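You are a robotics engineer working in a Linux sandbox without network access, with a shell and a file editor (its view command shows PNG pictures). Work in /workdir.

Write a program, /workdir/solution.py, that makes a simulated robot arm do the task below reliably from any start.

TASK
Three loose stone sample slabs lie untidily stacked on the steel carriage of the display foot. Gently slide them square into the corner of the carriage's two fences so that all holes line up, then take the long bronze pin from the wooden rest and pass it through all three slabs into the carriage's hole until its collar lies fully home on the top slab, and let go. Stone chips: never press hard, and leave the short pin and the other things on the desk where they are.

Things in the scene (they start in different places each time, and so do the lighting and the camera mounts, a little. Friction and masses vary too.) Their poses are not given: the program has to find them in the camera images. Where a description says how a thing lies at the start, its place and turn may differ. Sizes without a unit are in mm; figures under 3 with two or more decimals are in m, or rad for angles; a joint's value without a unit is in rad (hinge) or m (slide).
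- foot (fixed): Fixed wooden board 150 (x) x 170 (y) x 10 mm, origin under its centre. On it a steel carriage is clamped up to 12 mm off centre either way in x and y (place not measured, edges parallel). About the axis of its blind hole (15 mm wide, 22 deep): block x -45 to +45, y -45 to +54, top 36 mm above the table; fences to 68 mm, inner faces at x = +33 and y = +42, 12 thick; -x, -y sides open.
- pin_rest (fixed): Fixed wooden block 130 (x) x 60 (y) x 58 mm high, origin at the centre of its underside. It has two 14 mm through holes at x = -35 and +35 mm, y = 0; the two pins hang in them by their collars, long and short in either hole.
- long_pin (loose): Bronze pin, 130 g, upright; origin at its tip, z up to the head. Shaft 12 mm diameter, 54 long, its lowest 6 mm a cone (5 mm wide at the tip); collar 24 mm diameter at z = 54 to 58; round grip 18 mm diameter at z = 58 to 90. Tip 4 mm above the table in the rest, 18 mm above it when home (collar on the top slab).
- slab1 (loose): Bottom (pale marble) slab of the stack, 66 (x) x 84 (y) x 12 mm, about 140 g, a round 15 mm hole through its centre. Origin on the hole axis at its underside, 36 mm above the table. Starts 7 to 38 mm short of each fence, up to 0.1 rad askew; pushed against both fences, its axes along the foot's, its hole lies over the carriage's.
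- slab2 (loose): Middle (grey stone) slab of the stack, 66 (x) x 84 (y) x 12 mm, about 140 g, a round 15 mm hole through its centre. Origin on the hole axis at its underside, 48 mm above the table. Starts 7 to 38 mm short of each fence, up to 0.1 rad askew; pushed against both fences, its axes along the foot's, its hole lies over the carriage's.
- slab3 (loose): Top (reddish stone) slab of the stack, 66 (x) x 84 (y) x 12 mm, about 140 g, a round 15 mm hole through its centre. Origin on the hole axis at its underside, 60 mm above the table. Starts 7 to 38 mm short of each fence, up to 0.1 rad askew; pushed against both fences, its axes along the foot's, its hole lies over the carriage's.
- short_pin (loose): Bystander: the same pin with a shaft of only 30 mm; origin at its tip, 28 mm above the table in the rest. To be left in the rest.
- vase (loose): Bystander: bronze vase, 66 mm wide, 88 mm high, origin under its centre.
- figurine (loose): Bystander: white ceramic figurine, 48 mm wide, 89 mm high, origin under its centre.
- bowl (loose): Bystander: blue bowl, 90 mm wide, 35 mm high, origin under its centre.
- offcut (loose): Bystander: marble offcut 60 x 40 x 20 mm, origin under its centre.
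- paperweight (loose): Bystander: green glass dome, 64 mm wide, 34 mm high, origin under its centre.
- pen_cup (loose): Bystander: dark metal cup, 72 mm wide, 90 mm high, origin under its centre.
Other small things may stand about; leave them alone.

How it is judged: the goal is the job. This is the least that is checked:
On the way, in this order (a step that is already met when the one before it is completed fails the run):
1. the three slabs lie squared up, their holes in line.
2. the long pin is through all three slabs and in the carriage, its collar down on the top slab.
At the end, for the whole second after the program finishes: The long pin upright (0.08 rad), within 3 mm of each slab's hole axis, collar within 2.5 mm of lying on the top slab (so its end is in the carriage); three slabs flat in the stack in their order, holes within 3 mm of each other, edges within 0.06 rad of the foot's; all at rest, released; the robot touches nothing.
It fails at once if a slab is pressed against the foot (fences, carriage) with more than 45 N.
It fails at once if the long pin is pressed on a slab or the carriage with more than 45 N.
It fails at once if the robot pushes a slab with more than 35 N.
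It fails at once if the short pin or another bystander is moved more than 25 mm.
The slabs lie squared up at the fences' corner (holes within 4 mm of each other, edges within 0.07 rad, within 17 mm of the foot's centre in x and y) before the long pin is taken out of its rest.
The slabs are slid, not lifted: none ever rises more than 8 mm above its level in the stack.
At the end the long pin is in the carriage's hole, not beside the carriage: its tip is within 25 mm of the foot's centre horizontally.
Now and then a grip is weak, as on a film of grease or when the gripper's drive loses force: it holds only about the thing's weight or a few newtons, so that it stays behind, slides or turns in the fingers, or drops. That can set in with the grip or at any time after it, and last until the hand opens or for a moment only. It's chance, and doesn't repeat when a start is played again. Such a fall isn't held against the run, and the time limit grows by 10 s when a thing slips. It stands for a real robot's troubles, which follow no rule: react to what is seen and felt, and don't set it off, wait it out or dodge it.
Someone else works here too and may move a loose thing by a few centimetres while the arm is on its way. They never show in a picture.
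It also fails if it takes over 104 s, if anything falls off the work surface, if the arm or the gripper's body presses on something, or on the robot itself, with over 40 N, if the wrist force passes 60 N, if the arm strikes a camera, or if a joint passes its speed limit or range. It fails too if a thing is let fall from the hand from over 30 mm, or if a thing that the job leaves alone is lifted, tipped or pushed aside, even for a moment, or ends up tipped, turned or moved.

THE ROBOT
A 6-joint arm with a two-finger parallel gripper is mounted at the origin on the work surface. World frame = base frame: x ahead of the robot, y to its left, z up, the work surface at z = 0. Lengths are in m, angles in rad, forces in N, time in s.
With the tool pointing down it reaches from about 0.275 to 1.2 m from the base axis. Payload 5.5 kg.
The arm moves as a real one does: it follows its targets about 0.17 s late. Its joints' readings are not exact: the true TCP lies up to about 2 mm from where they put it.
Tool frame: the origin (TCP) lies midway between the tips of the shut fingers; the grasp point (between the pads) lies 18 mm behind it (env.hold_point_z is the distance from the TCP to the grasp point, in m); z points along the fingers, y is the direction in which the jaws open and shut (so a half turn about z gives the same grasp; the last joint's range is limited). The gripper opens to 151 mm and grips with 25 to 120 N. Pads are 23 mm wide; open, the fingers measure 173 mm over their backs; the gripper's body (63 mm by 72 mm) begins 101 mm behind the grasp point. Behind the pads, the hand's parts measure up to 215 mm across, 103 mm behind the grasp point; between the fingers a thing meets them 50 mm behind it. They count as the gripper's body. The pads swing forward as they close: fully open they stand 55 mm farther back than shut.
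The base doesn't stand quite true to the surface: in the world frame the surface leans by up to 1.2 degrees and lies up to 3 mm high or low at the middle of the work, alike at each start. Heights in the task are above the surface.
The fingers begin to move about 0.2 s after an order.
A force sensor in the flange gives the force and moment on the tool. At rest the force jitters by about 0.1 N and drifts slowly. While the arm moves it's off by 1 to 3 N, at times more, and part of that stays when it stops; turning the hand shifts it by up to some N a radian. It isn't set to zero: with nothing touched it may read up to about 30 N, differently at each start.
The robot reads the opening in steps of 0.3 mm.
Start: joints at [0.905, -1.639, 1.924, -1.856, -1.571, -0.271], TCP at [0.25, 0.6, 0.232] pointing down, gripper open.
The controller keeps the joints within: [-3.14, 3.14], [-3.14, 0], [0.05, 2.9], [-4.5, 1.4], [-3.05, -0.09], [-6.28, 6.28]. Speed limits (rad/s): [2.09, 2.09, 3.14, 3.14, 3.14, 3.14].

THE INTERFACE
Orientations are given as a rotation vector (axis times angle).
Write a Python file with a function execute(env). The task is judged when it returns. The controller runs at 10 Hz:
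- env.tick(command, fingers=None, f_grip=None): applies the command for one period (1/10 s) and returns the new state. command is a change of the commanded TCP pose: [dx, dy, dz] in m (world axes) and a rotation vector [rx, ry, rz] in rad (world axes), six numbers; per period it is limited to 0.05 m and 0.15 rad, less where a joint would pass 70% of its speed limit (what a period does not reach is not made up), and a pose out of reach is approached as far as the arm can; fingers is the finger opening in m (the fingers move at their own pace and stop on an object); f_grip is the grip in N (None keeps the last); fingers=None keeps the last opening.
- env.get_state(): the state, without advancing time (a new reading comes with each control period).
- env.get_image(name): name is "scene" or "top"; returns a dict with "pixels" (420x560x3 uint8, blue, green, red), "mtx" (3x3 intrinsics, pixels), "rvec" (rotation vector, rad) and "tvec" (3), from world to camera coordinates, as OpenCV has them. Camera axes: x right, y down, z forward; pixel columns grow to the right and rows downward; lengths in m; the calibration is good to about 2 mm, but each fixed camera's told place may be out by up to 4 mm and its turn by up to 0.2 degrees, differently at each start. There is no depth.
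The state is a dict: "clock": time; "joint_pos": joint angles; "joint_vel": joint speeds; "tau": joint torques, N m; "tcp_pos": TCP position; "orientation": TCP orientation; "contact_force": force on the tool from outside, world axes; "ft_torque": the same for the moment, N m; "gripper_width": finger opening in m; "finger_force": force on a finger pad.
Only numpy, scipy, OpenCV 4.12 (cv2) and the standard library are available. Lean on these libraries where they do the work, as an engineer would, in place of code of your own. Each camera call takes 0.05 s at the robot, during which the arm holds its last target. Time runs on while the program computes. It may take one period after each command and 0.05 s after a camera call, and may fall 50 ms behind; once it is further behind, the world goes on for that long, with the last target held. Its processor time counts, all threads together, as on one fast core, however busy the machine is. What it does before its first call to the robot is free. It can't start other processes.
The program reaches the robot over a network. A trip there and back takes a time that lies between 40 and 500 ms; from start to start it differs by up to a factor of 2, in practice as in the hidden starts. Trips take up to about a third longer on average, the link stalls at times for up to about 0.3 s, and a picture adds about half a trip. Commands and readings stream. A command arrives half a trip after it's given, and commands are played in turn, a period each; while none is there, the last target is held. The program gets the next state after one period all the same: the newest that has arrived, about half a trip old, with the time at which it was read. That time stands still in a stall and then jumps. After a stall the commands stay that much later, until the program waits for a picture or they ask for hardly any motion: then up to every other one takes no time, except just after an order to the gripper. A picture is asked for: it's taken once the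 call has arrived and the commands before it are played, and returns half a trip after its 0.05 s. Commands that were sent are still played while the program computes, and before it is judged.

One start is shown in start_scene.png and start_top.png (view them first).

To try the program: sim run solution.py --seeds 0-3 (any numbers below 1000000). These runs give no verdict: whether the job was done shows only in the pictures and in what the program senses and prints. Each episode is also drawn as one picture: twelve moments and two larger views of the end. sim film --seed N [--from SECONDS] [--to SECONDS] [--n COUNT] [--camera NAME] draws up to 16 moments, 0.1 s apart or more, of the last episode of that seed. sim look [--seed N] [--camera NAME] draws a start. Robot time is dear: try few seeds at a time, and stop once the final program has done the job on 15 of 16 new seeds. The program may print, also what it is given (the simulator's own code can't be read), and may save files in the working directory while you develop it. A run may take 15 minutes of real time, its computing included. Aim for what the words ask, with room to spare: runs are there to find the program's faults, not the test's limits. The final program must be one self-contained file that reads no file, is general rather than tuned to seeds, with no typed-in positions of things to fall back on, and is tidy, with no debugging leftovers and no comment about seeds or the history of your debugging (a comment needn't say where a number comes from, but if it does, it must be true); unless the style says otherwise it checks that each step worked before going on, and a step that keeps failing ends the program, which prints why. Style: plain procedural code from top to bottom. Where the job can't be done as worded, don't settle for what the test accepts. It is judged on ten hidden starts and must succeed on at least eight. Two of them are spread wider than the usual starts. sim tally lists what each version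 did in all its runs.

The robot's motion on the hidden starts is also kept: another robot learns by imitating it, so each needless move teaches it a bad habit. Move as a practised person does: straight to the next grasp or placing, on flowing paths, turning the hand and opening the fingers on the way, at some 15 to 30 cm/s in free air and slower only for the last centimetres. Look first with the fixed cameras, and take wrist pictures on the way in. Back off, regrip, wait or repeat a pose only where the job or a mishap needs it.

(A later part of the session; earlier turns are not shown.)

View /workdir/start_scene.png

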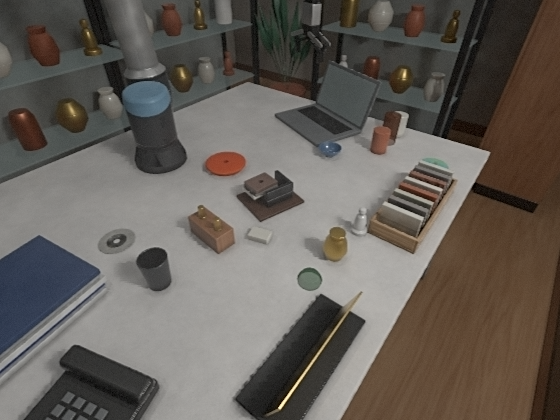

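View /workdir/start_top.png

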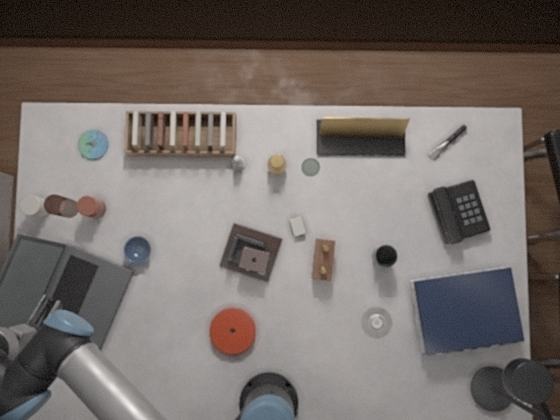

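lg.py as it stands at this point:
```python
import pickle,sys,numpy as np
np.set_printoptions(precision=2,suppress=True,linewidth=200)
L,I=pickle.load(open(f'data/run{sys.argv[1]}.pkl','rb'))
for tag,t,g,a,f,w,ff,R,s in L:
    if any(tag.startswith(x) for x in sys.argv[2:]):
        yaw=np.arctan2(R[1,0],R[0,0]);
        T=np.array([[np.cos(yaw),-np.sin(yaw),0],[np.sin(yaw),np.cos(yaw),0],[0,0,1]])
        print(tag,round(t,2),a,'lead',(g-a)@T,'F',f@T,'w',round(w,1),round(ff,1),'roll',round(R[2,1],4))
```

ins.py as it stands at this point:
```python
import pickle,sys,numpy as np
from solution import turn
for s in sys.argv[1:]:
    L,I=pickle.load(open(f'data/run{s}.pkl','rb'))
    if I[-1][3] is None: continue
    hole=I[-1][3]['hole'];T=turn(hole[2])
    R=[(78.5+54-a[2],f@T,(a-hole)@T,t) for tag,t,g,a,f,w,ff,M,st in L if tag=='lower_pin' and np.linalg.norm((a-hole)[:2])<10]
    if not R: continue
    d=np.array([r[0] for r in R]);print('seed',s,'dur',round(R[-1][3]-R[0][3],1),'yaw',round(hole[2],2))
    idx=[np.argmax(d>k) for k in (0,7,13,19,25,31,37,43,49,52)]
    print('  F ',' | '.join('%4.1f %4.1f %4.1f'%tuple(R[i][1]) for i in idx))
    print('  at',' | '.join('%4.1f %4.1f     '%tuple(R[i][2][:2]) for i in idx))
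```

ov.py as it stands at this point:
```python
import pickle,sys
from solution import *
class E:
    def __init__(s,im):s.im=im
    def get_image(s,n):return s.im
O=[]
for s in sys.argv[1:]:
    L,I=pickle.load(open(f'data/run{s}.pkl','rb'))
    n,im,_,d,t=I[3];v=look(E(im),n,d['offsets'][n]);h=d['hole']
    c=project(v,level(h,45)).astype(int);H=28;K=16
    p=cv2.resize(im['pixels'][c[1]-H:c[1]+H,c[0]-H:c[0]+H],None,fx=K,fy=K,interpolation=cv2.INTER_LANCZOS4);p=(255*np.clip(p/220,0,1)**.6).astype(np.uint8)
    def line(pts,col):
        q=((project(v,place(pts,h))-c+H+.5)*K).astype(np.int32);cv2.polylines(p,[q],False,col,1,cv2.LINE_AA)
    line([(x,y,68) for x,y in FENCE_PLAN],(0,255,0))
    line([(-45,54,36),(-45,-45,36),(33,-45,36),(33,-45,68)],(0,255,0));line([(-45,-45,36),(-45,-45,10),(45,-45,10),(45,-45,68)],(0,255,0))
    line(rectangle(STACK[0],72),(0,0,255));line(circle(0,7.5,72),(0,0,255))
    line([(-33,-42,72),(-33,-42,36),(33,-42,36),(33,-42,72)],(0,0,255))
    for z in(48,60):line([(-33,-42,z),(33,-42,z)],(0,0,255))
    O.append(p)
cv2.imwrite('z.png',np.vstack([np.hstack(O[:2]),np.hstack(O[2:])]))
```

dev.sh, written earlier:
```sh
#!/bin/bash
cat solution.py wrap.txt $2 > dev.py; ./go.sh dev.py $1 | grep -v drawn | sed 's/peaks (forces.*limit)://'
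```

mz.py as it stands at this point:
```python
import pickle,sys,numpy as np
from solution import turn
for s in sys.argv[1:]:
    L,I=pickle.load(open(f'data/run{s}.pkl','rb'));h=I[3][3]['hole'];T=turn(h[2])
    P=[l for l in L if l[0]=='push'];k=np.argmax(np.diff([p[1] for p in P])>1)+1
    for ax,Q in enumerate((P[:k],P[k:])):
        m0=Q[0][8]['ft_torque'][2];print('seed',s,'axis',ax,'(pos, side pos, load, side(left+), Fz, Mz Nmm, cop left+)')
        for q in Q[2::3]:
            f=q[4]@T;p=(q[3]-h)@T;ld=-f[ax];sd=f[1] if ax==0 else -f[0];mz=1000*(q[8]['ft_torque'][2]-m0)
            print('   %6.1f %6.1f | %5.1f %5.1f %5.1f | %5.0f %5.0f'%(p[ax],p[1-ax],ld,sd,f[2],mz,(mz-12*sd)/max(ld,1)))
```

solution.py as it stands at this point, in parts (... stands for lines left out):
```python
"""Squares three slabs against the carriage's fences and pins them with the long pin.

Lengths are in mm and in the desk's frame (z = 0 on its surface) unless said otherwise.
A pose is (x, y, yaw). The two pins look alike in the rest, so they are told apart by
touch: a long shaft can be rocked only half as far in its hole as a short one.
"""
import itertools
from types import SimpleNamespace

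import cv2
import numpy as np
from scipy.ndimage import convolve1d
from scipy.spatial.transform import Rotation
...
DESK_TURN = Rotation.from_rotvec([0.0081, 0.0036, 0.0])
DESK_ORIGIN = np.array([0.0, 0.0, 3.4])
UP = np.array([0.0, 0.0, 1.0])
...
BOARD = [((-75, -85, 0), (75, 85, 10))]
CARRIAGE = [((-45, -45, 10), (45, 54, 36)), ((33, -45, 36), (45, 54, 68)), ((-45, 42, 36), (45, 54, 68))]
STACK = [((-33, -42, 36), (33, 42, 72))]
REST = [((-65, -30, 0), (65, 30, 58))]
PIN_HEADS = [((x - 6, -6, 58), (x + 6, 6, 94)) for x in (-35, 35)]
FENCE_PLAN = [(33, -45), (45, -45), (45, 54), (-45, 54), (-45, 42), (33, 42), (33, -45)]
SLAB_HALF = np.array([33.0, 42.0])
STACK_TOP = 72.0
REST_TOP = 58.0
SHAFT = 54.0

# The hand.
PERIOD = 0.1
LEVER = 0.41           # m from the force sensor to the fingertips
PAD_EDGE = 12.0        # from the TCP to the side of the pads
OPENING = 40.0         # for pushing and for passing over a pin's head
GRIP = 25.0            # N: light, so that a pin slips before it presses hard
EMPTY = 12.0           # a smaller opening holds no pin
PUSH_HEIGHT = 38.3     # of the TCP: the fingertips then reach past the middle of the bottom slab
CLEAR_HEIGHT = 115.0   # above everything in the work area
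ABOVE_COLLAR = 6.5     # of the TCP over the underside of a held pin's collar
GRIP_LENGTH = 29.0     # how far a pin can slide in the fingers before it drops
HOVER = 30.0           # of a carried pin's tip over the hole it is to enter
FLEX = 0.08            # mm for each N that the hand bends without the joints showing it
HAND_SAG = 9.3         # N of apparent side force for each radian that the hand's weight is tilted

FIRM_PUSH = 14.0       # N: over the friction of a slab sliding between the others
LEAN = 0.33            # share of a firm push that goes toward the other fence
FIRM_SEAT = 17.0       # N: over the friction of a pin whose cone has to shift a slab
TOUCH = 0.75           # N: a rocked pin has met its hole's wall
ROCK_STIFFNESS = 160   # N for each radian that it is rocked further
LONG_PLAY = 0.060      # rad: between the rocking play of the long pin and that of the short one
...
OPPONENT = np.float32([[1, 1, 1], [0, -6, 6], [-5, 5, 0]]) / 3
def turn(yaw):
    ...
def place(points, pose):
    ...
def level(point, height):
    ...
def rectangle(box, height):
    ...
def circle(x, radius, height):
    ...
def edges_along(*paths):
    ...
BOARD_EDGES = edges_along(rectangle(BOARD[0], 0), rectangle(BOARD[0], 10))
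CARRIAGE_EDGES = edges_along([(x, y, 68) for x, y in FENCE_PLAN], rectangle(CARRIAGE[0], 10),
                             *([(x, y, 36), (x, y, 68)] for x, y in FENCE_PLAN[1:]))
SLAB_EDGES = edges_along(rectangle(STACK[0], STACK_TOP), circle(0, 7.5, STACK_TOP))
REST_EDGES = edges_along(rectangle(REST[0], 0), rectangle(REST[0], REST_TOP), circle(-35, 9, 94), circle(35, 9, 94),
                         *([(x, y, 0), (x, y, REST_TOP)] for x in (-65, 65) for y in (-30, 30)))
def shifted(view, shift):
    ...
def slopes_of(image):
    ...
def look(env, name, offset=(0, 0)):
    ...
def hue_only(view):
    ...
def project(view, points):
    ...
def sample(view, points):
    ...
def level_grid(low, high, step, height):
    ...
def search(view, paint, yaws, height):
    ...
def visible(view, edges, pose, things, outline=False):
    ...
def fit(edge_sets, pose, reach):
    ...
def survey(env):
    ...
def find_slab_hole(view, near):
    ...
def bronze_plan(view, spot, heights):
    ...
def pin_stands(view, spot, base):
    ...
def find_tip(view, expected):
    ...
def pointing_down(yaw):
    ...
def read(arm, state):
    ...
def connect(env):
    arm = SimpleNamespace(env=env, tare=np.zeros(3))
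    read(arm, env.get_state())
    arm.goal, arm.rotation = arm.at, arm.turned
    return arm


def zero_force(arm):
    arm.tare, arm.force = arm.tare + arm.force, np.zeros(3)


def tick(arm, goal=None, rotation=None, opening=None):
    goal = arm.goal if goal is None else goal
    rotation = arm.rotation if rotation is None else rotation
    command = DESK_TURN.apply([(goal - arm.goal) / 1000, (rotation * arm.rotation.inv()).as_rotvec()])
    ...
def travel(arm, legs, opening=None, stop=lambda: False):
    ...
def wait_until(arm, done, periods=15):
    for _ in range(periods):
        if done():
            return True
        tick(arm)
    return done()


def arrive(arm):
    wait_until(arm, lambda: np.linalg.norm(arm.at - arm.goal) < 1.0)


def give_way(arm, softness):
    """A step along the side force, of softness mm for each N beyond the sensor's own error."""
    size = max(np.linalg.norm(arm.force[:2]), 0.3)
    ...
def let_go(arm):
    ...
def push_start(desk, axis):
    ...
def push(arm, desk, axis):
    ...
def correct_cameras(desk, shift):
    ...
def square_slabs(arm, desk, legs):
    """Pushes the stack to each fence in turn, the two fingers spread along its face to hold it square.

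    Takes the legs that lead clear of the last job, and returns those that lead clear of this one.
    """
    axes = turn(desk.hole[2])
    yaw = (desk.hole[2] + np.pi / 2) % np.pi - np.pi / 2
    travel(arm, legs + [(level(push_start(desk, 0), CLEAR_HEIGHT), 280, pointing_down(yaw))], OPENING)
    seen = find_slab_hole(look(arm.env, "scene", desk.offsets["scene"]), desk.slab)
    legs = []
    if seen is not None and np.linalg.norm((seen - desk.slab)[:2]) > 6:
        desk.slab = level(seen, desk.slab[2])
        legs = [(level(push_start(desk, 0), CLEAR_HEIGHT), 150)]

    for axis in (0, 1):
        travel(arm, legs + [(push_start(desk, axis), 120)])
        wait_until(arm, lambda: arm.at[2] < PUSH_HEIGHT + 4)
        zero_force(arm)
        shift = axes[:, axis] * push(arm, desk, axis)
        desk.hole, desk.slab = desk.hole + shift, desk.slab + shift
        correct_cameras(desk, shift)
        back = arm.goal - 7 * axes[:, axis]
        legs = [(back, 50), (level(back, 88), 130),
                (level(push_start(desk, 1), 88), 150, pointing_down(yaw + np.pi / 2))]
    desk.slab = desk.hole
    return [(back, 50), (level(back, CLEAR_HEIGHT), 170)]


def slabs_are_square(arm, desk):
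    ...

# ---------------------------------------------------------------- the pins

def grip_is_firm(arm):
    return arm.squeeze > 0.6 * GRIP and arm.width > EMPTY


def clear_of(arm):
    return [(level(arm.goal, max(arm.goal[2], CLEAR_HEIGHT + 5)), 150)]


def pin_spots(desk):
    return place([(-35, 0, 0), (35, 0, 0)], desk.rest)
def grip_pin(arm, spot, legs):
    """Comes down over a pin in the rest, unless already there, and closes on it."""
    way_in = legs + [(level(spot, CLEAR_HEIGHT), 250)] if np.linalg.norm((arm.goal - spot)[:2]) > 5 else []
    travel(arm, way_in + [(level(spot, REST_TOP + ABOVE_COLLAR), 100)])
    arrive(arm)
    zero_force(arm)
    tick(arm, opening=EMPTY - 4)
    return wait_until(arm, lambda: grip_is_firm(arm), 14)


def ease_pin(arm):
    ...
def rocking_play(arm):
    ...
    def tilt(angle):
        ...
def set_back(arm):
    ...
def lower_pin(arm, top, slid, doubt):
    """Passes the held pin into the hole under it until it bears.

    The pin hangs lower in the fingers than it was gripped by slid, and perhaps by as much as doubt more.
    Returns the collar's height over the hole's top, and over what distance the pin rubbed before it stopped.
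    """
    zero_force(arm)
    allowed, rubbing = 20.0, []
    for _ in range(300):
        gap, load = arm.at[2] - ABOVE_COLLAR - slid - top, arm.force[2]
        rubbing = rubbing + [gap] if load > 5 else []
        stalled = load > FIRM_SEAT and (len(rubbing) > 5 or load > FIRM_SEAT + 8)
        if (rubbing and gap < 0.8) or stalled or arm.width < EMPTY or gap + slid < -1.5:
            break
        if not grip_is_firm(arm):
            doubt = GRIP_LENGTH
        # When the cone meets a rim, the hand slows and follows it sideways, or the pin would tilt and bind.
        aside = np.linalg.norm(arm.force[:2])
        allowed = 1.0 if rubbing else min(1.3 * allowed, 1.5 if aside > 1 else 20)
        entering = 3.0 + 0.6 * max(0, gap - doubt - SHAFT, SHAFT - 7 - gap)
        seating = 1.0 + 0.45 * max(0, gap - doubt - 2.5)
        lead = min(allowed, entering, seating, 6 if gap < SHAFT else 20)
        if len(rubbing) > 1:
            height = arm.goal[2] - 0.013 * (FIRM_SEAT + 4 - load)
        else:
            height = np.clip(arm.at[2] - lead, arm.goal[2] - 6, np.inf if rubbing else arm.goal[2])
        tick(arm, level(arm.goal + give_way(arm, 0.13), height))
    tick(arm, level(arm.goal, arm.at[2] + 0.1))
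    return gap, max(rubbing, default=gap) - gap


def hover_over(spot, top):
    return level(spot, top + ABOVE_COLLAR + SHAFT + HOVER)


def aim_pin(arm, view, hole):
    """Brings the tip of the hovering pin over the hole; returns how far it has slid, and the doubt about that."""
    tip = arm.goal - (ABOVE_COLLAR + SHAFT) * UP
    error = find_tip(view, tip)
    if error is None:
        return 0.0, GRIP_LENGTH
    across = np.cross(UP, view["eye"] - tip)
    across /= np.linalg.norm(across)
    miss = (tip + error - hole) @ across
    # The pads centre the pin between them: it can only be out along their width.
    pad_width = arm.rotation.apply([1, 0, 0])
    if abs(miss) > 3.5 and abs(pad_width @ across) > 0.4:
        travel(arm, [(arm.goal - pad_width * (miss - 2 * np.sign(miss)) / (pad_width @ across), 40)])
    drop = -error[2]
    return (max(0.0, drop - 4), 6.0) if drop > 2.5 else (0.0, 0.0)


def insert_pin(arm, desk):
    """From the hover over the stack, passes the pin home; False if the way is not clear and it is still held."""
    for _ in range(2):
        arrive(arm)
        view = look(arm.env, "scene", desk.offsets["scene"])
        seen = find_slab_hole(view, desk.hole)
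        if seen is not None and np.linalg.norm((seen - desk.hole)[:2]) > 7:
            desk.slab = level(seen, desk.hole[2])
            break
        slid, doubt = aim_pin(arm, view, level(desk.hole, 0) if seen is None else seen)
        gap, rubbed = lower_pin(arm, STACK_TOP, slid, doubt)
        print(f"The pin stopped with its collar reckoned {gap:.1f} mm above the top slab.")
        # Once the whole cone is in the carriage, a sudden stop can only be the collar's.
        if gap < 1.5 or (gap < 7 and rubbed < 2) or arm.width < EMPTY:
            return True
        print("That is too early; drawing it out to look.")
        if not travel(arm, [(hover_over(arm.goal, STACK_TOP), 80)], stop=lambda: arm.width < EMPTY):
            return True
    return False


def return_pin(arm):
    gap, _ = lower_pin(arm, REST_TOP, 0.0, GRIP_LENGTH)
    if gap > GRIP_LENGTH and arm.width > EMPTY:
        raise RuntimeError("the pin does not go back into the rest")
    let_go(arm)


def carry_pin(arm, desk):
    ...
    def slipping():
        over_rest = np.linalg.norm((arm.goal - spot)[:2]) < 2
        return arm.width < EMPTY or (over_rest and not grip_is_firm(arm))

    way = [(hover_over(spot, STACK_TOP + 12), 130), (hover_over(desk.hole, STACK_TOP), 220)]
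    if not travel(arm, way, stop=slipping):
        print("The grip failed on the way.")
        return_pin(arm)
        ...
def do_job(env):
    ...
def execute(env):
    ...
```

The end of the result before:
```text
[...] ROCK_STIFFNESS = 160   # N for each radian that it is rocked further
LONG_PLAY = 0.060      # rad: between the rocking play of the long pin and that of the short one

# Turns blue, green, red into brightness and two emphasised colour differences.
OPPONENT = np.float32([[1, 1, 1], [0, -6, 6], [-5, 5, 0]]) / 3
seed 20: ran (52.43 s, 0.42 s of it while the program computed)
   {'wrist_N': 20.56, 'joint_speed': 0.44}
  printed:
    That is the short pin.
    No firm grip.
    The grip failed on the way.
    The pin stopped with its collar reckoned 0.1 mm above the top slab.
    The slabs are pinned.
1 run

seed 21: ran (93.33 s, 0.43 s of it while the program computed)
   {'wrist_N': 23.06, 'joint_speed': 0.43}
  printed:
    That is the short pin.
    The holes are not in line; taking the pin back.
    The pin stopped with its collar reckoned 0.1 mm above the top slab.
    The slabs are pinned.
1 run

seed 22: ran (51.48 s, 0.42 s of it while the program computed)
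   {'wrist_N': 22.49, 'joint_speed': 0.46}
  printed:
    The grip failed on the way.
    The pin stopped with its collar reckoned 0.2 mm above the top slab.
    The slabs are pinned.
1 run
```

```bash
cd /workdir && python3 lg.py 20 ease tilt set_back | cut -c1-100 | awk '{print $1,$2,$(NF-4),$(NF-3),$(NF-2),$(NF-1),$NF}' | sed -n 25,70p; python3 - <<'P'
s=open('/workdir/solution.py').read()
def rep(a,b):
    global s
    assert s.count(a)==1,a
    s=s.replace(a,b)
rep('''def return_pin(arm):
    gap, _ = lower_pin(arm, REST_TOP, 0.0, GRIP_LENGTH)''','''def return_pin(arm, doubt):
    gap, _ = lower_pin(arm, REST_TOP, 0.0, doubt)''')
rep('''way.")
        return_pin(arm)''','''way.")
        return_pin(arm, GRIP_LENGTH)''')
rep('''    arrive(arm)
    return_pin(arm)''','''    arrive(arm)
    return_pin(arm, 8.0)''')
rep("a long shaft can be rocked only half as far in its hole as a short one.","a long shaft can be rocked only about half as far in its hole as a short one.")
open('/workdir/solution.py','w').write(s)
P
sim run solution.py --seeds 100-107
```

```text
tilt 27.64 w 16.3 24.9 roll 0.
tilt 27.74 w 16.3 24.9 roll 0.
tilt 27.84 w 16.3 24.9 roll 0.
set_back 27.94 -0.74] w 16.3 24.9 rol
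ease_pin 30.84 w 16.6 24.4 roll 0
ease_pin 30.94 0.76] w 16.3 24.4 rol
ease_pin 31.04 w 17.4 6.3 roll -0
set_back 31.14 -1.21] w 17.7 5.6 roll
ease_pin 32.64 4.59] w 16.6 24.4 rol
ease_pin 32.74 0.07] w 16.3 24.4 rol
ease_pin 32.84 -1.25] w 16.8 18.2 rol
ease_pin 32.94 ] w 16.8 16.1 rol
tilt 33.03 w 16.8 16.1 roll -0
tilt 33.14 w 16.8 16.1 roll -0
tilt 33.24 w 16.8 16.1 roll -0
tilt 33.34 w 16.8 16.1 roll -0
tilt 33.44 w 16.8 16.1 roll -0
tilt 33.54 w 16.8 16.1 roll -0
tilt 33.64 w 16.8 16.1 roll -0
tilt 33.74 w 16.8 16.0 roll -0
tilt 33.84 w 16.8 16.0 roll -0.03
tilt 33.94 w 16.8 16.0 roll -0
tilt 34.04 w 16.8 16.0 roll -0
tilt 34.14 w 16.8 16.0 roll -0
tilt 34.24 w 16.8 16.0 roll -0
tilt 34.34 w 16.8 16.0 roll 0.
tilt 34.44 w 16.8 16.0 roll 0.
tilt 34.54 w 16.8 16.0 roll 0.
tilt 34.64 w 16.8 16.0 roll 0.
tilt 34.74 w 16.8 16.1 roll 0.
tilt 34.84 w 16.8 16.1 roll 0.
tilt 34.94 w 16.8 16.0 roll 0.
ease_pin 39.99 4.64] w 16.6 24.4 rol
ease_pin 40.09 w 16.3 24.6 roll 0
ease_pin 40.19 -1.21] w 16.3 24.8 rol
ease_pin 40.29 -1.16] w 16.3 24.8 rol
seed 100: ran (47.63 s, 0.37 s of it while the program computed)
  peaks (forces smoothed over 0.04 s; joint_speed as a share of its limit): {'wrist_N': 19.69, 'joint_speed': 0.44}
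  printed:
    That is the short pin.
    The pin stopped with its collar reckoned 0.0 mm above the top slab.
    The slabs are pinned.
seed 101: ran (43.97 s, 0.38 s of it while the program computed)
  peaks (forces smoothed over 0.04 s; joint_speed as a share of its limit): {'wrist_N': 21.38, 'joint_speed': 0.44}
  printed:
    The pin stopped with its collar reckoned 0.1 mm above the top slab.
    The slabs are pinned.
seed 102: ran (94.13 s, 0.36 s of it while the program computed)
  peaks (forces smoothed over 0.04 s; joint_speed as a share of its limit): {'wrist_N': 38.02, 'joint_speed': 0.42}
  printed:
    The pin stopped with its collar reckoned 9.0 mm above the top slab.
    That is too early; drawing it out to look.
    The pin stopped with its collar reckoned 7.0 mm above the top slab.
    That is too early; drawing it out to look.
    The holes are not in line; taking the pin back.
    No firm grip.
    The pin stopped with its collar reckoned 0.3 mm above the top slab.
    The slabs are pinned.
seed 103: ran (45.53 s, 0.38 s of it while the program computed)
  peaks (forces smoothed over 0.04 s; joint_speed as a share of its limit): {'wrist_N': 18.74, 'joint_speed': 0.44}
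  printed:
    That is the short pin.
    The pin stopped with its collar reckoned -0.2 mm above the top slab.
    The slabs are pinned.
seed 104: ran (38.16 s, 0.38 s of it while the program computed)
  peaks (forces smoothed over 0.04 s; joint_speed as a share of its limit): {'wrist_N': 22.32, 'joint_speed': 0.44}
  printed:
    The pin stopped with its collar reckoned -0.1 mm above the top slab.
    The slabs are pinned.
seed 105: ran (41.23 s, 0.42 s of it while the program computed)
  peaks (forces smoothed over 0.04 s; joint_speed as a share of its limit): {'wrist_N': 18.05, 'joint_speed': 0.42}
  printed:
    The pin stopped with its collar reckoned 0.1 mm above the top slab.
    The slabs are pinned.
seed 106: ran (44.75 s, 0.34 s of it while the program computed)
  peaks (forces smoothed over 0.04 s; joint_speed as a share of its limit): {'wrist_N': 20.05, 'joint_speed': 0.44}
  printed:
    That is the short pin.
    The pin stopped with its collar reckoned 0.1 mm above the top slab.
    The slabs are pinned.
seed 107: ran (40.24 s, 0.38 s of it while the program computed)
  peaks (forces smoothed over 0.04 s; joint_speed as a share of its limit): {'wrist_N': 20.15, 'joint_speed': 0.41}
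  printed:
    The pin stopped with its collar reckoned 0.2 mm above the top slab.
    The slabs are pinned.
seed 100 drawn, picture: /workdir/pics/film_77_100.png
seed 101 drawn, picture: /workdir/pics/film_77_101.png
seed 102 drawn, picture: /workdir/pics/film_77_102.png
seed 103 drawn, picture: /workdir/pics/film_77_103.png
seed 104 drawn, picture: /workdir/pics/film_77_104.png
seed 105 drawn, picture: /workdir/pics/film_77_105.png
seed 106 drawn, picture: /workdir/pics/film_77_106.png
seed 107 drawn, picture: /workdir/pics/film_77_107.png
8 run
```

```bash
cd /workdir && cat > stop1.txt <<'P'

_lp=lower_pin
def lower_pin(*a):
    print(a[1:],_lp(*a));raise RuntimeError('dev')
P
sim film --seed 102 --from 22 --to 50 --n 12 --camera scene; ./dev.sh 102 stop1.txt; python3 mz.py 102; python3 ins.py 102; python3 lg.py 102 lower | tail -30 | cut -c1-100; python3 ov.py 102 102 102 102
```

View /workdir/z.png

```text
picture: /workdir/pics/part_92_102.png
seed 102: ran (37.36 s, 0.42 s of it while the program computed)
   {'wrist_N': 20.9, 'joint_speed': 0.42}
  printed:
    (72.0, 0.0, 0.0) (np.float64(0.33192143500023974), np.float64(0.0))
    Stopped: dev
1 run

seed 102 axis 0 (pos, side pos, load, side(left+), Fz, Mz Nmm, cop left+)
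    -85.8  -20.7 |   0.1  -0.0   0.4 |     1     1
    -72.8  -20.7 |   5.1   0.2   4.2 |    48     9
    -63.4  -20.8 |   4.9  -0.0   3.7 |    37     8
    -57.4  -20.7 |   4.5   0.0   3.8 |    30     7
    -53.7  -20.7 |   3.9  -0.1   3.0 |    36    10
    -51.4  -20.7 |   4.4  -0.2   2.4 |    40    10
    -49.9  -20.6 |   3.6  -0.4   1.2 |     8     4
    -48.8  -20.7 |   5.9  -0.7   2.5 |    30     7
    -47.7  -20.8 |   7.6  -1.2   3.6 |    17     4
    -46.6  -20.9 |   8.5  -1.6   3.7 |    -5     2
    -45.5  -20.9 |   6.8  -1.8   0.8 |   -45    -3
    -44.6  -21.1 |   9.8  -1.5   3.4 |    10     3
    -44.1  -21.2 |  16.9  -0.5  10.0 |   170    10
    -44.0  -21.1 |  16.2  -2.5   6.4 |    76     7
    -43.9  -20.8 |  13.9  -4.2   1.9 |   -88    -3
    -43.9  -20.7 |  14.2  -4.9   1.4 |  -114    -4
    -43.8  -20.7 |  15.3  -5.0   1.7 |  -103    -3
seed 102 axis 1 (pos, side pos, load, side(left+), Fz, Mz Nmm, cop left+)
    -92.7   -2.0 |   0.1  -0.0  -0.3 |    15    15
    -80.1   -2.0 |  -0.1  -0.0  -0.1 |    -0     0
    -71.6   -1.9 |   2.8   0.0   0.4 |     3     1
    -66.2   -1.9 |   3.0   0.1  -0.7 |    11     3
    -62.8   -1.9 |   3.1   0.3   0.2 |     5     0
    -60.7   -2.0 |   3.1   0.3   0.2 |     9     2
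    -59.3   -1.9 |   3.0   0.3   0.0 |     5     1
    -58.0   -2.0 |   3.0   0.2   0.2 |     3     0
    -56.9   -2.0 |   2.9   0.2  -0.2 |    -3    -2
    -55.7   -2.0 |   2.9   0.1  -0.5 |    10     3
    -54.4   -2.0 |   2.9   0.1  -0.2 |     9     3
    -53.7   -2.0 |   6.7   1.2   0.1 |    55     6
    -53.2   -2.0 |  10.7   1.8  -0.5 |    42     2
    -53.0   -2.0 |  13.0   2.6  -0.5 |    64     3
    -52.9   -2.0 |  14.4   3.6   0.1 |   110     5
    -52.8   -1.9 |  15.3   4.4   0.5 |   145     6
seed 102 dur 6.1 yaw 0.12
  F  -0.0  0.1  0.4 | -0.2  0.5  1.1 | -0.2  0.4  0.3 | -0.1  0.3  0.8 | -0.1  0.2  1.0 | -0.1  0.3  0.7 | -0.1  0.3  0.2 | -0.1  0.3  1.2 | -0.0  0.3  1.2 | -0.1  0.3  0.8
  at -0.1  0.1      | -0.1  0.1      | -0.1  0.2      | -0.2  0.3      | -0.1  0.3      | -0.2  0.3      | -0.2  0.4      | -0.2  0.3      | -0.2  0.3      | -0.2  0.3     
lower_pin 33.05 [ 644.8  -227.21  106.45] lead [-0.08 -0.02 -4.41] F [0.22 0.1  0.96] w 16.3 25.5 ro
lower_pin 33.14 [ 644.75 -227.18  104.87] lead [-0.11 -0.06 -4.42] F [0.23 0.09 0.18] w 16.3 25.5 ro
lower_pin 33.25 [ 644.74 -227.21  103.12] lead [-0.08 -0.07 -4.24] F [0.25 0.08 0.79] w 16.3 25.5 ro
lower_pin 33.35 [ 644.75 -227.17  101.52] lead [-0.12 -0.06 -4.4 ] F [0.23 0.1  0.46] w 16.3 25.5 ro
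lower_pin 33.45 [ 644.76 -227.21   99.93] lead [-0.08 -0.05 -4.41] F [0.25 0.11 0.65] w 16.3 25.5 ro
lower_pin 33.55 [ 644.75 -227.22   98.27] lead [-0.07 -0.06 -4.34] F [0.25 0.11 1.18] w 16.3 25.5 ro
lower_pin 33.65 [ 644.72 -227.21   96.6 ] lead [-0.08 -0.09 -4.33] F [0.24 0.11 0.56] w 16.3 25.5 ro
lower_pin 33.75 [ 644.76 -227.16   94.99] lead [-0.13 -0.05 -4.39] F [0.25 0.11 0.23] w 16.3 25.5 ro
lower_pin 33.85 [ 644.74 -227.18   93.33] lead [-0.11 -0.07 -4.35] F [0.23 0.1  0.31] w 16.3 25.5 ro
lower_pin 33.95 [ 644.7  -227.19   91.66] lead [-0.11 -0.11 -4.32] F [0.22 0.12 0.62] w 16.3 25.5 ro
lower_pin 34.05 [ 644.75 -227.19   90.05] lead [-0.1  -0.06 -4.18] F [0.28 0.1  0.78] w 16.3 25.5 ro
lower_pin 34.15 [ 644.77 -227.22   88.51] lead [-0.07 -0.05 -3.53] F [0.25 0.11 1.22] w 16.3 25.5 ro
lower_pin 34.25 [ 644.75 -227.2    86.97] lead [-0.09 -0.06 -2.84] F [0.25 0.06 0.91] w 16.3 25.5 ro
lower_pin 34.35 [ 644.72 -227.23   85.74] lead [-0.06 -0.1  -2.45] F [0.24 0.05 0.83] w 16.3 25.5 ro
lower_pin 34.45 [ 644.75 -227.18   84.73] lead [-0.11 -0.06 -2.13] F [0.28 0.07 0.8 ] w 16.3 25.5 ro
lower_pin 34.55 [ 644.76 -227.19   83.86] lead [-0.1  -0.05 -1.81] F [0.27 0.05 0.76] w 16.3 25.5 ro
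lower_pin 34.65 [ 644.73 -227.2    83.08] lead [-0.09 -0.09 -1.51] F [0.28 0.04 1.21] w 16.3 25.5 ro
lower_pin 34.75 [ 644.76 -227.17   82.4 ] lead [-0.11 -0.05 -1.25] F [0.29 0.06 0.97] w 16.3 25.5 ro
lower_pin 34.85 [ 644.75 -227.14   81.86] lead [-0.15 -0.05 -1.1 ] F [0.3  0.06 0.64] w 16.3 25.5 ro
lower_pin 34.95 [ 644.75 -227.15   81.4 ] lead [-0.13 -0.05 -0.92] F [0.31 0.04 0.88] w 16.3 25.5 ro
lower_pin 35.05 [ 644.7  -227.18   80.92] lead [-0.11 -0.11 -0.7 ] F [0.28 0.09 0.64] w 16.3 25.5 ro
lower_pin 35.15 [ 644.73 -227.19   80.63] lead [-0.1  -0.08 -0.71] F [0.34 0.06 0.36] w 16.3 25.5 ro
lower_pin 35.25 [ 644.7  -227.2    80.29] lead [-0.09 -0.11 -0.66] F [0.34 0.06 0.84] w 16.3 25.5 ro
lower_pin 35.34 [ 644.75 -227.18   80.08] lead [-0.09 -0.05 -0.79] F [0.31 0.07 0.84] w 16.3 25.5 ro
lower_pin 35.45 [ 644.74 -227.21   79.75] lead [-0.07 -0.07 -0.67] F [0.32 0.07 1.06] w 16.3 25.5 ro
lower_pin 35.55 [ 644.7  -227.17   79.41] lead [-0.11 -0.1  -0.66] F [0.31 0.06 0.93] w 16.3 25.5 ro
lower_pin 35.65 [ 644.71 -227.14   79.13] lead [-0.13 -0.09 -0.73] F [0.3  0.06 1.12] w 16.3 25.5 ro
lower_pin 35.75 [ 644.81 -227.22   78.97] lead [-0.04 -0.01 -0.84] F [0.66 0.88 4.52] w 16.3 25.8 ro
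lower_pin 35.85 [ 644.92 -227.35   78.83] lead [ 0.16  0.17 -0.86] F [1.32 1.96 8.08] w 16.3 26.3 ro
lower_pin 35.95 [ 645.   -227.4    78.76] lead [0.22 0.24 0.17] F [ 1.85  2.86 10.84] w 16.3 26.7 ro
```

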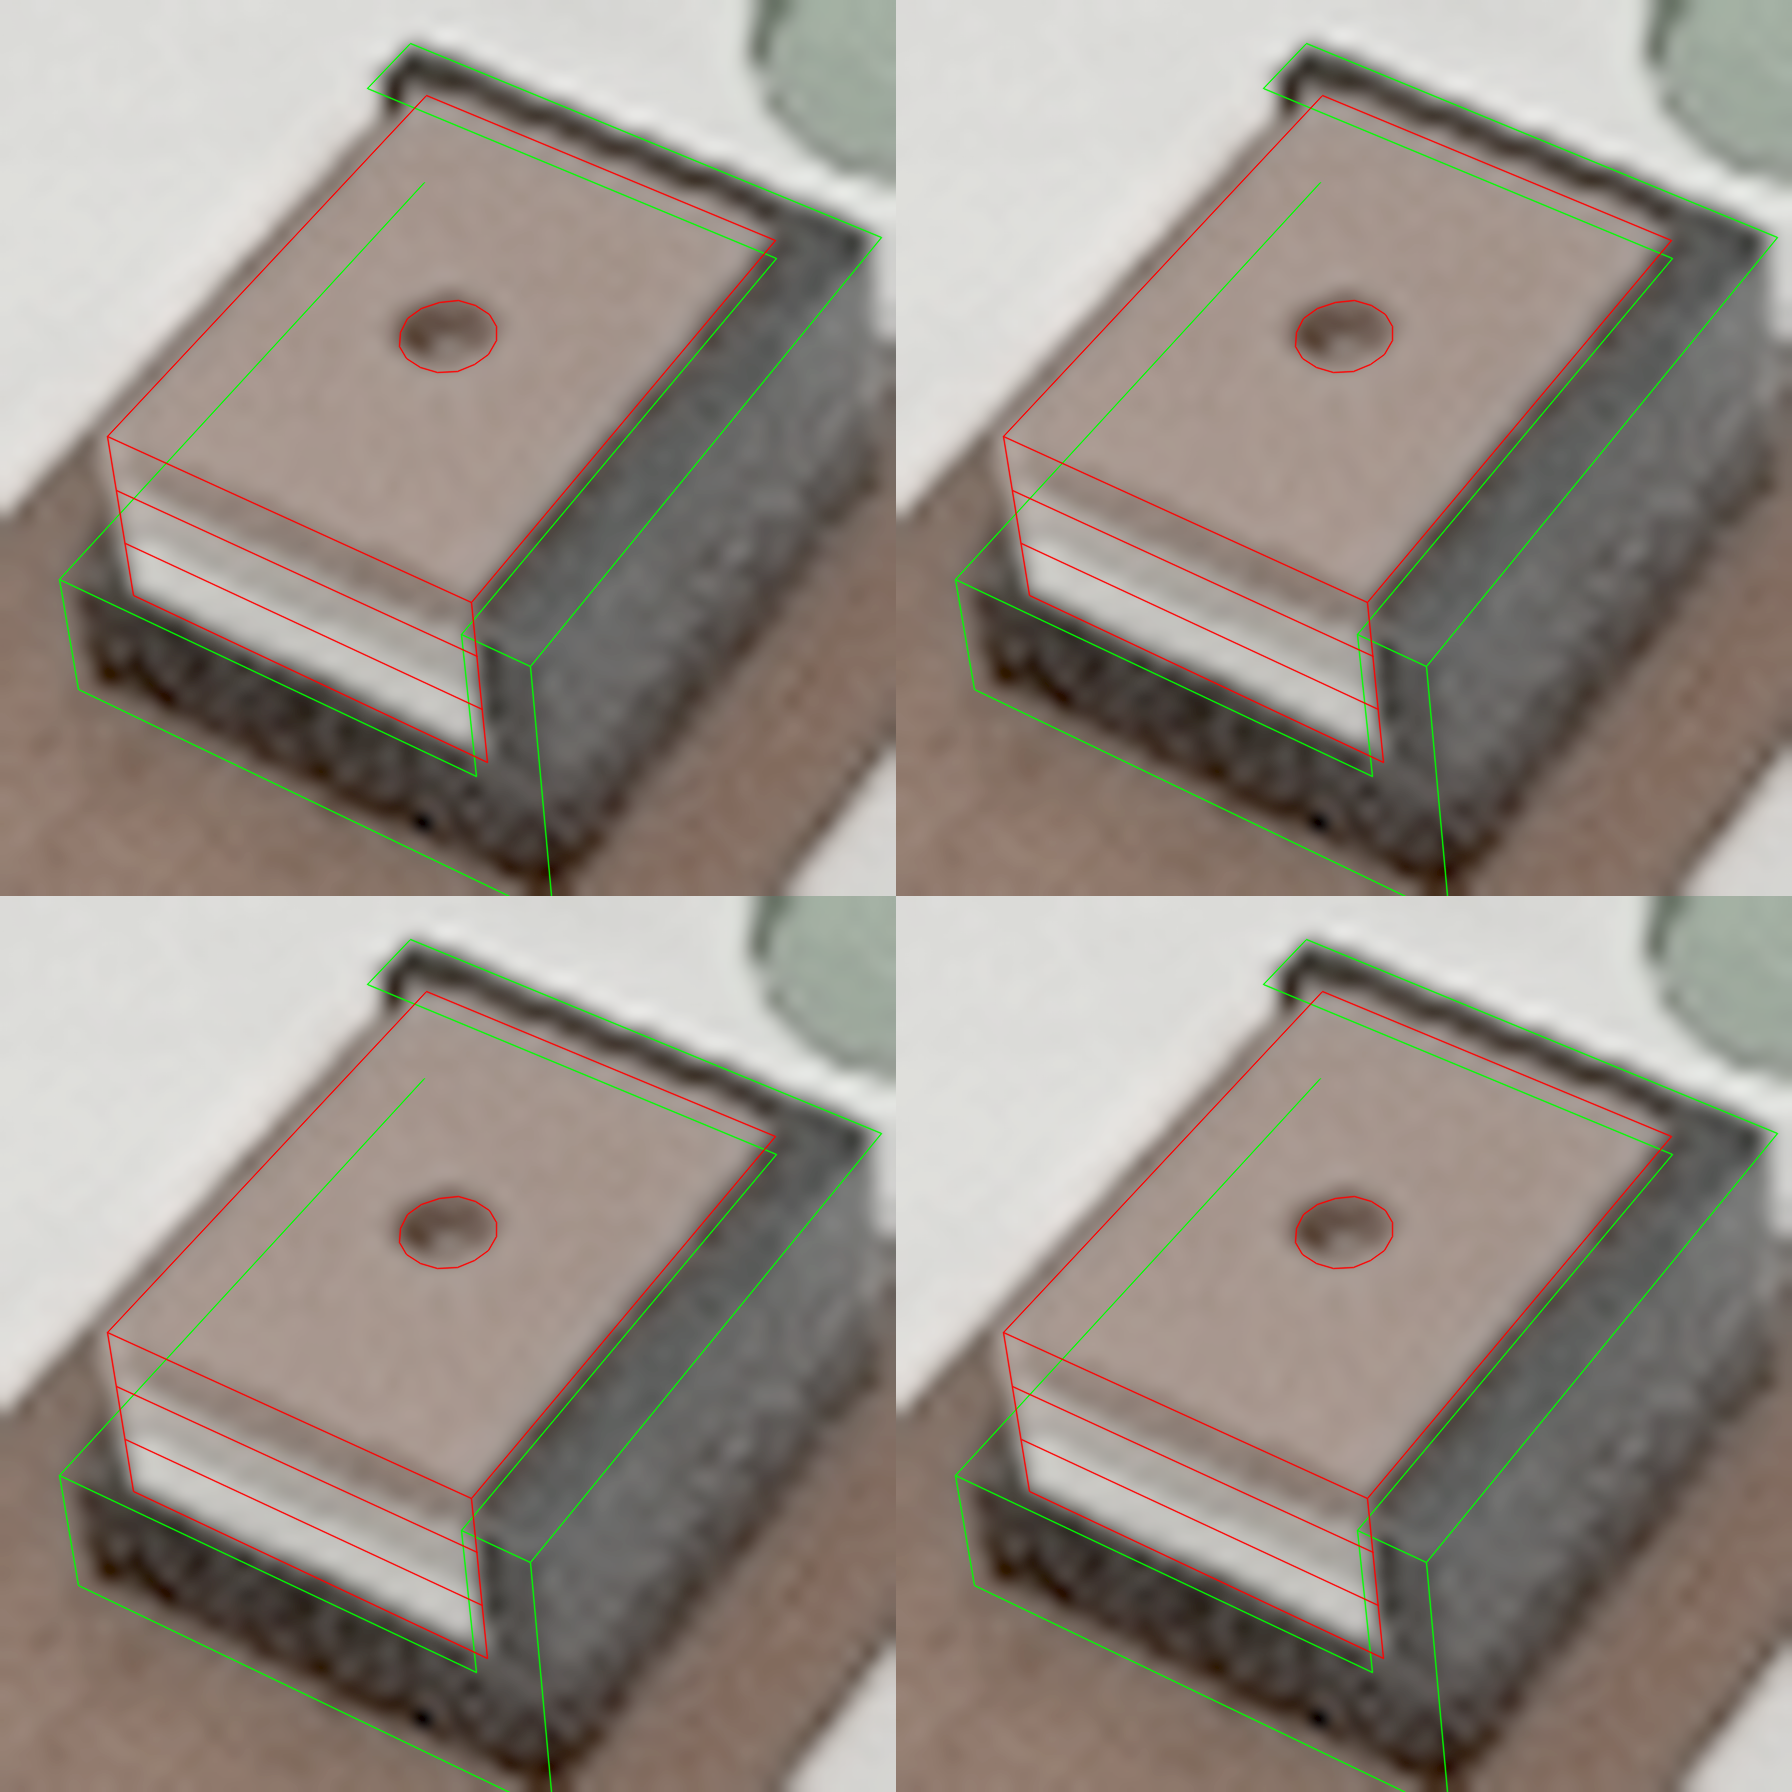

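View /workdir/pics/part_92_102.png

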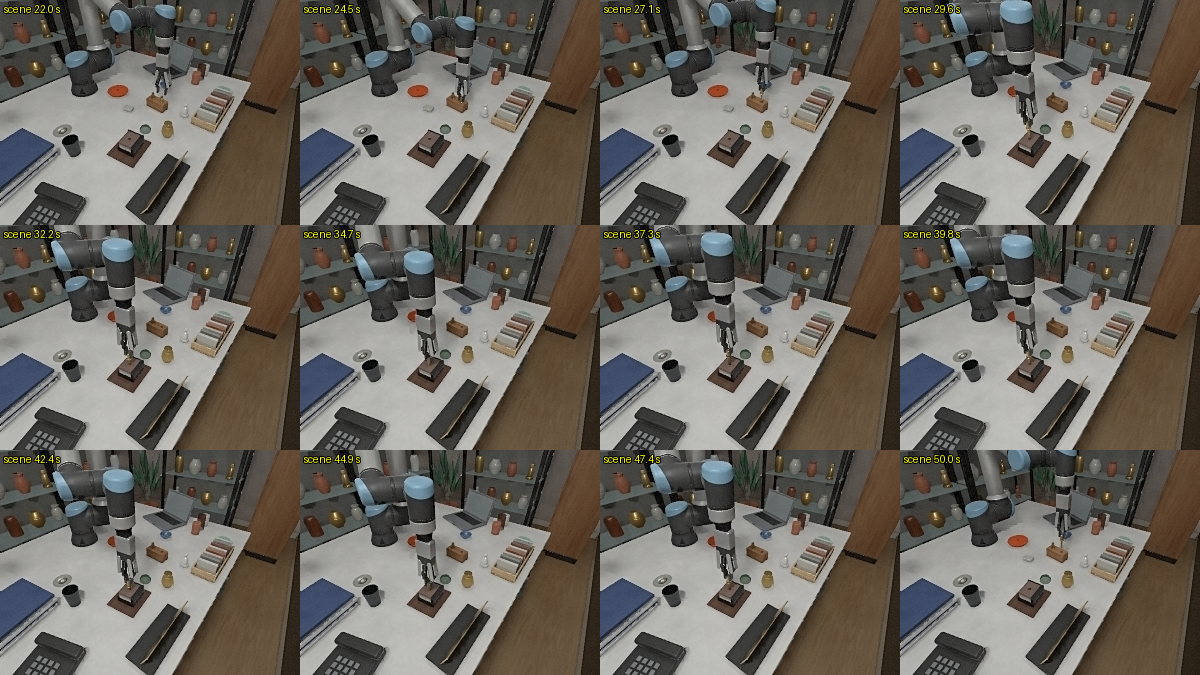

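```bash
cd /workdir && python3 - <<'P'
s=open('/workdir/solution.py').read()
def rep(a,b):
    global s
    assert s.count(a)==1,a
    s=s.replace(a,b)
rep('''    """Passes the held pin into the hole under it until it bears.

    The pin hangs lower in the fingers than it was gripped by slid, and perhaps by as much as doubt more.
    Returns the collar's height over the hole's top, and over what distance the pin rubbed before it stopped.
''','''    """Passes the held pin into the hole under it until it bears; returns the collar's height over the hole's top.

    The pin hangs lower in the fingers than it was gripped by slid, and perhaps by as much as doubt more.
''')
rep("allowed, rubbing = 20.0, []","allowed, rubbing = 20.0, 0")
rep("rubbing = rubbing + [gap] if load > 5 else []","rubbing = rubbing + 1 if load > 5 else 0")
rep("(len(rubbing) > 5 or","(rubbing > 5 or")
rep("if len(rubbing) > 1:","if rubbing > 1:")
rep("    return gap, max(rubbing, default=gap) - gap\n",'''    return gap


def feel_collar(arm):
    """Runs the loosened fingers down the pin's head to its collar; returns the collar's height over the top slab.

    Grips again if the pin is not home.
    """
    tick(arm, opening=LOOSE)
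    wait_until(arm, lambda: arm.squeeze < 1)
    gap = lower_pin(arm, STACK_TOP - TIP_CLEARANCE, 0.0, GRIP_LENGTH)
    if gap > HOME:
        travel(arm, [(arm.goal + TIP_CLEARANCE * UP, 20)])
        close_on_pin(arm)
    return gap
''')
rep('''    zero_force(arm)
    tick(arm, opening=EMPTY - 4)
    return wait_until(arm, lambda: grip_is_firm(arm), 14)
''','''    zero_force(arm)
    return close_on_pin(arm)
''')
rep('''def clear_of(arm):''','''def close_on_pin(arm):
    tick(arm, opening=EMPTY - 4)
    return wait_until(arm, lambda: grip_is_firm(arm), 14)


def clear_of(arm):''')
rep('''        gap, rubbed = lower_pin(arm, STACK_TOP, slid, doubt)
''','''        gap = lower_pin(arm, STACK_TOP, slid, doubt)
        if HOME < gap < GRIP_LENGTH and arm.width > EMPTY:
            print("The pin stopped early or has slid in the fingers; feeling for its collar.")
            gap = feel_collar(arm)
''')
rep('''        # Once the whole cone is in the carriage, a sudden stop can only be the collar's.
        if gap < 1.5 or (gap < 7 and rubbed < 2) or arm.width < EMPTY:''','''        if gap <= HOME or arm.width < EMPTY:''')
rep('''    gap, _ = lower_pin(arm, REST_TOP, 0.0, doubt)
    if gap > GRIP_LENGTH and''','''    if lower_pin(arm, REST_TOP, 0.0, doubt) > GRIP_LENGTH and''')
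rep("GRIP = 25.0 ","LOOSE = 19.0           # clears a pin's head but not its collar\nGRIP = 25.0 ")
rep("GRIP_LENGTH = 29.0","TIP_CLEARANCE = 3.1    # of the fingertips over the top of that collar\nGRIP_LENGTH = 29.0")
rep("SHAFT = 54.0\n","SHAFT = 54.0\nHOME = 1.5             # a collar reckoned nearer to the top slab than this lies on it\n")
open('/workdir/solution.py','w').write(s)
P
cat > f4.txt <<'P'

_cp=carry_pin;_ft=find_tip
def find_tip(*a):
    r=_ft(*a);print('tip',r);return r
def carry_pin(arm,desk):
    tick(arm,arm.goal-1.0*UP,opening=22)
    for _ in range(6):tick(arm)
    travel(arm,[(arm.goal+SL*UP,30)]);arrive(arm);close_on_pin(arm)
    return _cp(arm,desk)
SL=9
P
./dev.sh 102,23 f4.txt; python3 lg.py 23 lower | tail -8 | cut -c1-100
```

```text
seed 102: ran (49.28 s, 0.39 s of it while the program computed)
   {'wrist_N': 25.84, 'joint_speed': 0.42}
  printed:
    tip [-0.7  -0.71 -6.  ]
    The pin stopped early or has slid in the fingers; feeling for its collar.
    The pin stopped with its collar reckoned -0.4 mm above the top slab.
    The slabs are pinned.
seed 23: ran (61.64 s, 0.4 s of it while the program computed)
   {'wrist_N': 22.55, 'joint_speed': 0.42}
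  printed:
    No firm grip.
    The grip failed on the way.
    No firm grip.
    tip [ 0.  0. -5.]
    The pin stopped early or has slid in the fingers; feeling for its collar.
    The pin stopped with its collar reckoned -0.5 mm above the top slab.
    The slabs are pinned.
2 run

lower_pin 58.11 [ 632.63 -167.68   76.38] lead [-0.01  0.   -0.68] F [0.03 0.05 0.82] w 19.0 0.0 rol
lower_pin 58.21 [ 632.61 -167.71   76.11] lead [ 0.01 -0.02 -0.73] F [0.03 0.03 0.53] w 19.0 0.0 rol
lower_pin 58.31 [ 632.61 -167.7    75.85] lead [ 0.01 -0.01 -0.74] F [0.02 0.05 0.82] w 19.0 0.0 rol
lower_pin 58.41 [ 632.61 -167.73   75.58] lead [ 0.03 -0.01 -0.73] F [0.02 0.05 0.83] w 19.0 0.0 rol
lower_pin 58.51 [ 632.63 -167.73   75.27] lead [ 0.04  0.01 -0.69] F [0.01 0.03 0.79] w 19.0 0.0 rol
lower_pin 58.61 [ 632.72 -167.74   75.07] lead [ 0.05  0.09 -0.8 ] F [0.21 0.28 2.56] w 19.0 1.2 rol
lower_pin 58.71 [ 632.8  -167.82   74.94] lead [ 0.13  0.18 -0.87] F [0.57 1.13 5.51] w 19.0 2.6 rol
lower_pin 58.81 [ 632.92 -167.91   74.85] lead [0.23 0.3  0.19] F [0.93 1.92 8.42] w 19.0 4.0 roll 0
```

```bash
cd /workdir && sed -i 's/TIP_CLEARANCE = 3.1 /TIP_CLEARANCE = 3.4 /; s/return (max(0.0, drop - 4), 6.0) if/return (max(0.0, drop - 4), 9.0) if/' solution.py && python3 - <<'P'
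import pickle,glob,numpy as np
tot=0
for s in list(range(1,24))+[102]:
    try:L,I=pickle.load(open(f'data/run{s}.pkl','rb'))
    except: continue
    on=False;out=[]
    for k,l in enumerate(L):
        if not on and l[5]<18.0 and l[6]>1: on=True;k0=k;seq=[]
        if on:
            if l[5]>18.5 or l[5]<12:
                on=False;tot+=1
                top=max(x[6] for x in seq[:5]);w=[x for x in seq[1:-1] if x[6]<0.8*top or x[6]<20]
                out.append('ok%.0f'%(seq[-1][1]-seq[0][1]) if not w else 'WEAK(t=%.1f..%.1f of %.1f,%s,z=%.0f,min %.1f)'%(w[0][1]-seq[0][1],w[-1][1]-seq[0][1],seq[-1][1]-seq[0][1],w[0][0],w[0][3][2],min(x[6] for x in w)))
            else: seq.append(l)
    print(s,*out)
print(tot)
P
```

```text
1 ok11
2 WEAK(t=0.2..2.5 of 2.6,take_hold,z=65,min 1.9) ok4
3 ok4 ok13
4 ok12
5 ok13
6 ok3 ok12
7 ok4 ok13
8 ok4 ok12
9 ok13
10 ok3 ok14
11 ok3 ok14
12 ok13
13 ok14
14 ok4 ok12
15 ok14
16 WEAK(t=3.8..13.0 of 13.1,travel,z=170,min 26.6)
17 ok3 ok13
18 WEAK(t=0.3..0.6 of 0.7,ease_pin,z=65,min 3.0) ok13
19 ok3 ok13
20 ok3 WEAK(t=0.3..0.6 of 0.7,ease_pin,z=65,min 5.6) WEAK(t=0.3..2.6 of 2.7,ease_pin,z=65,min 15.9) ok10
21 ok3 ok28 ok12
22 ok14 ok9
23 WEAK(t=0.3..0.6 of 0.7,ease_pin,z=65,min 8.1) ok2 WEAK(t=0.3..7.3 of 7.4,travel,z=75,min 5.1) WEAK(t=0.2..0.5 of 0.6,ease_pin,z=65,min 5.1) ok1 ok10
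102 ok3 ok9
47
```

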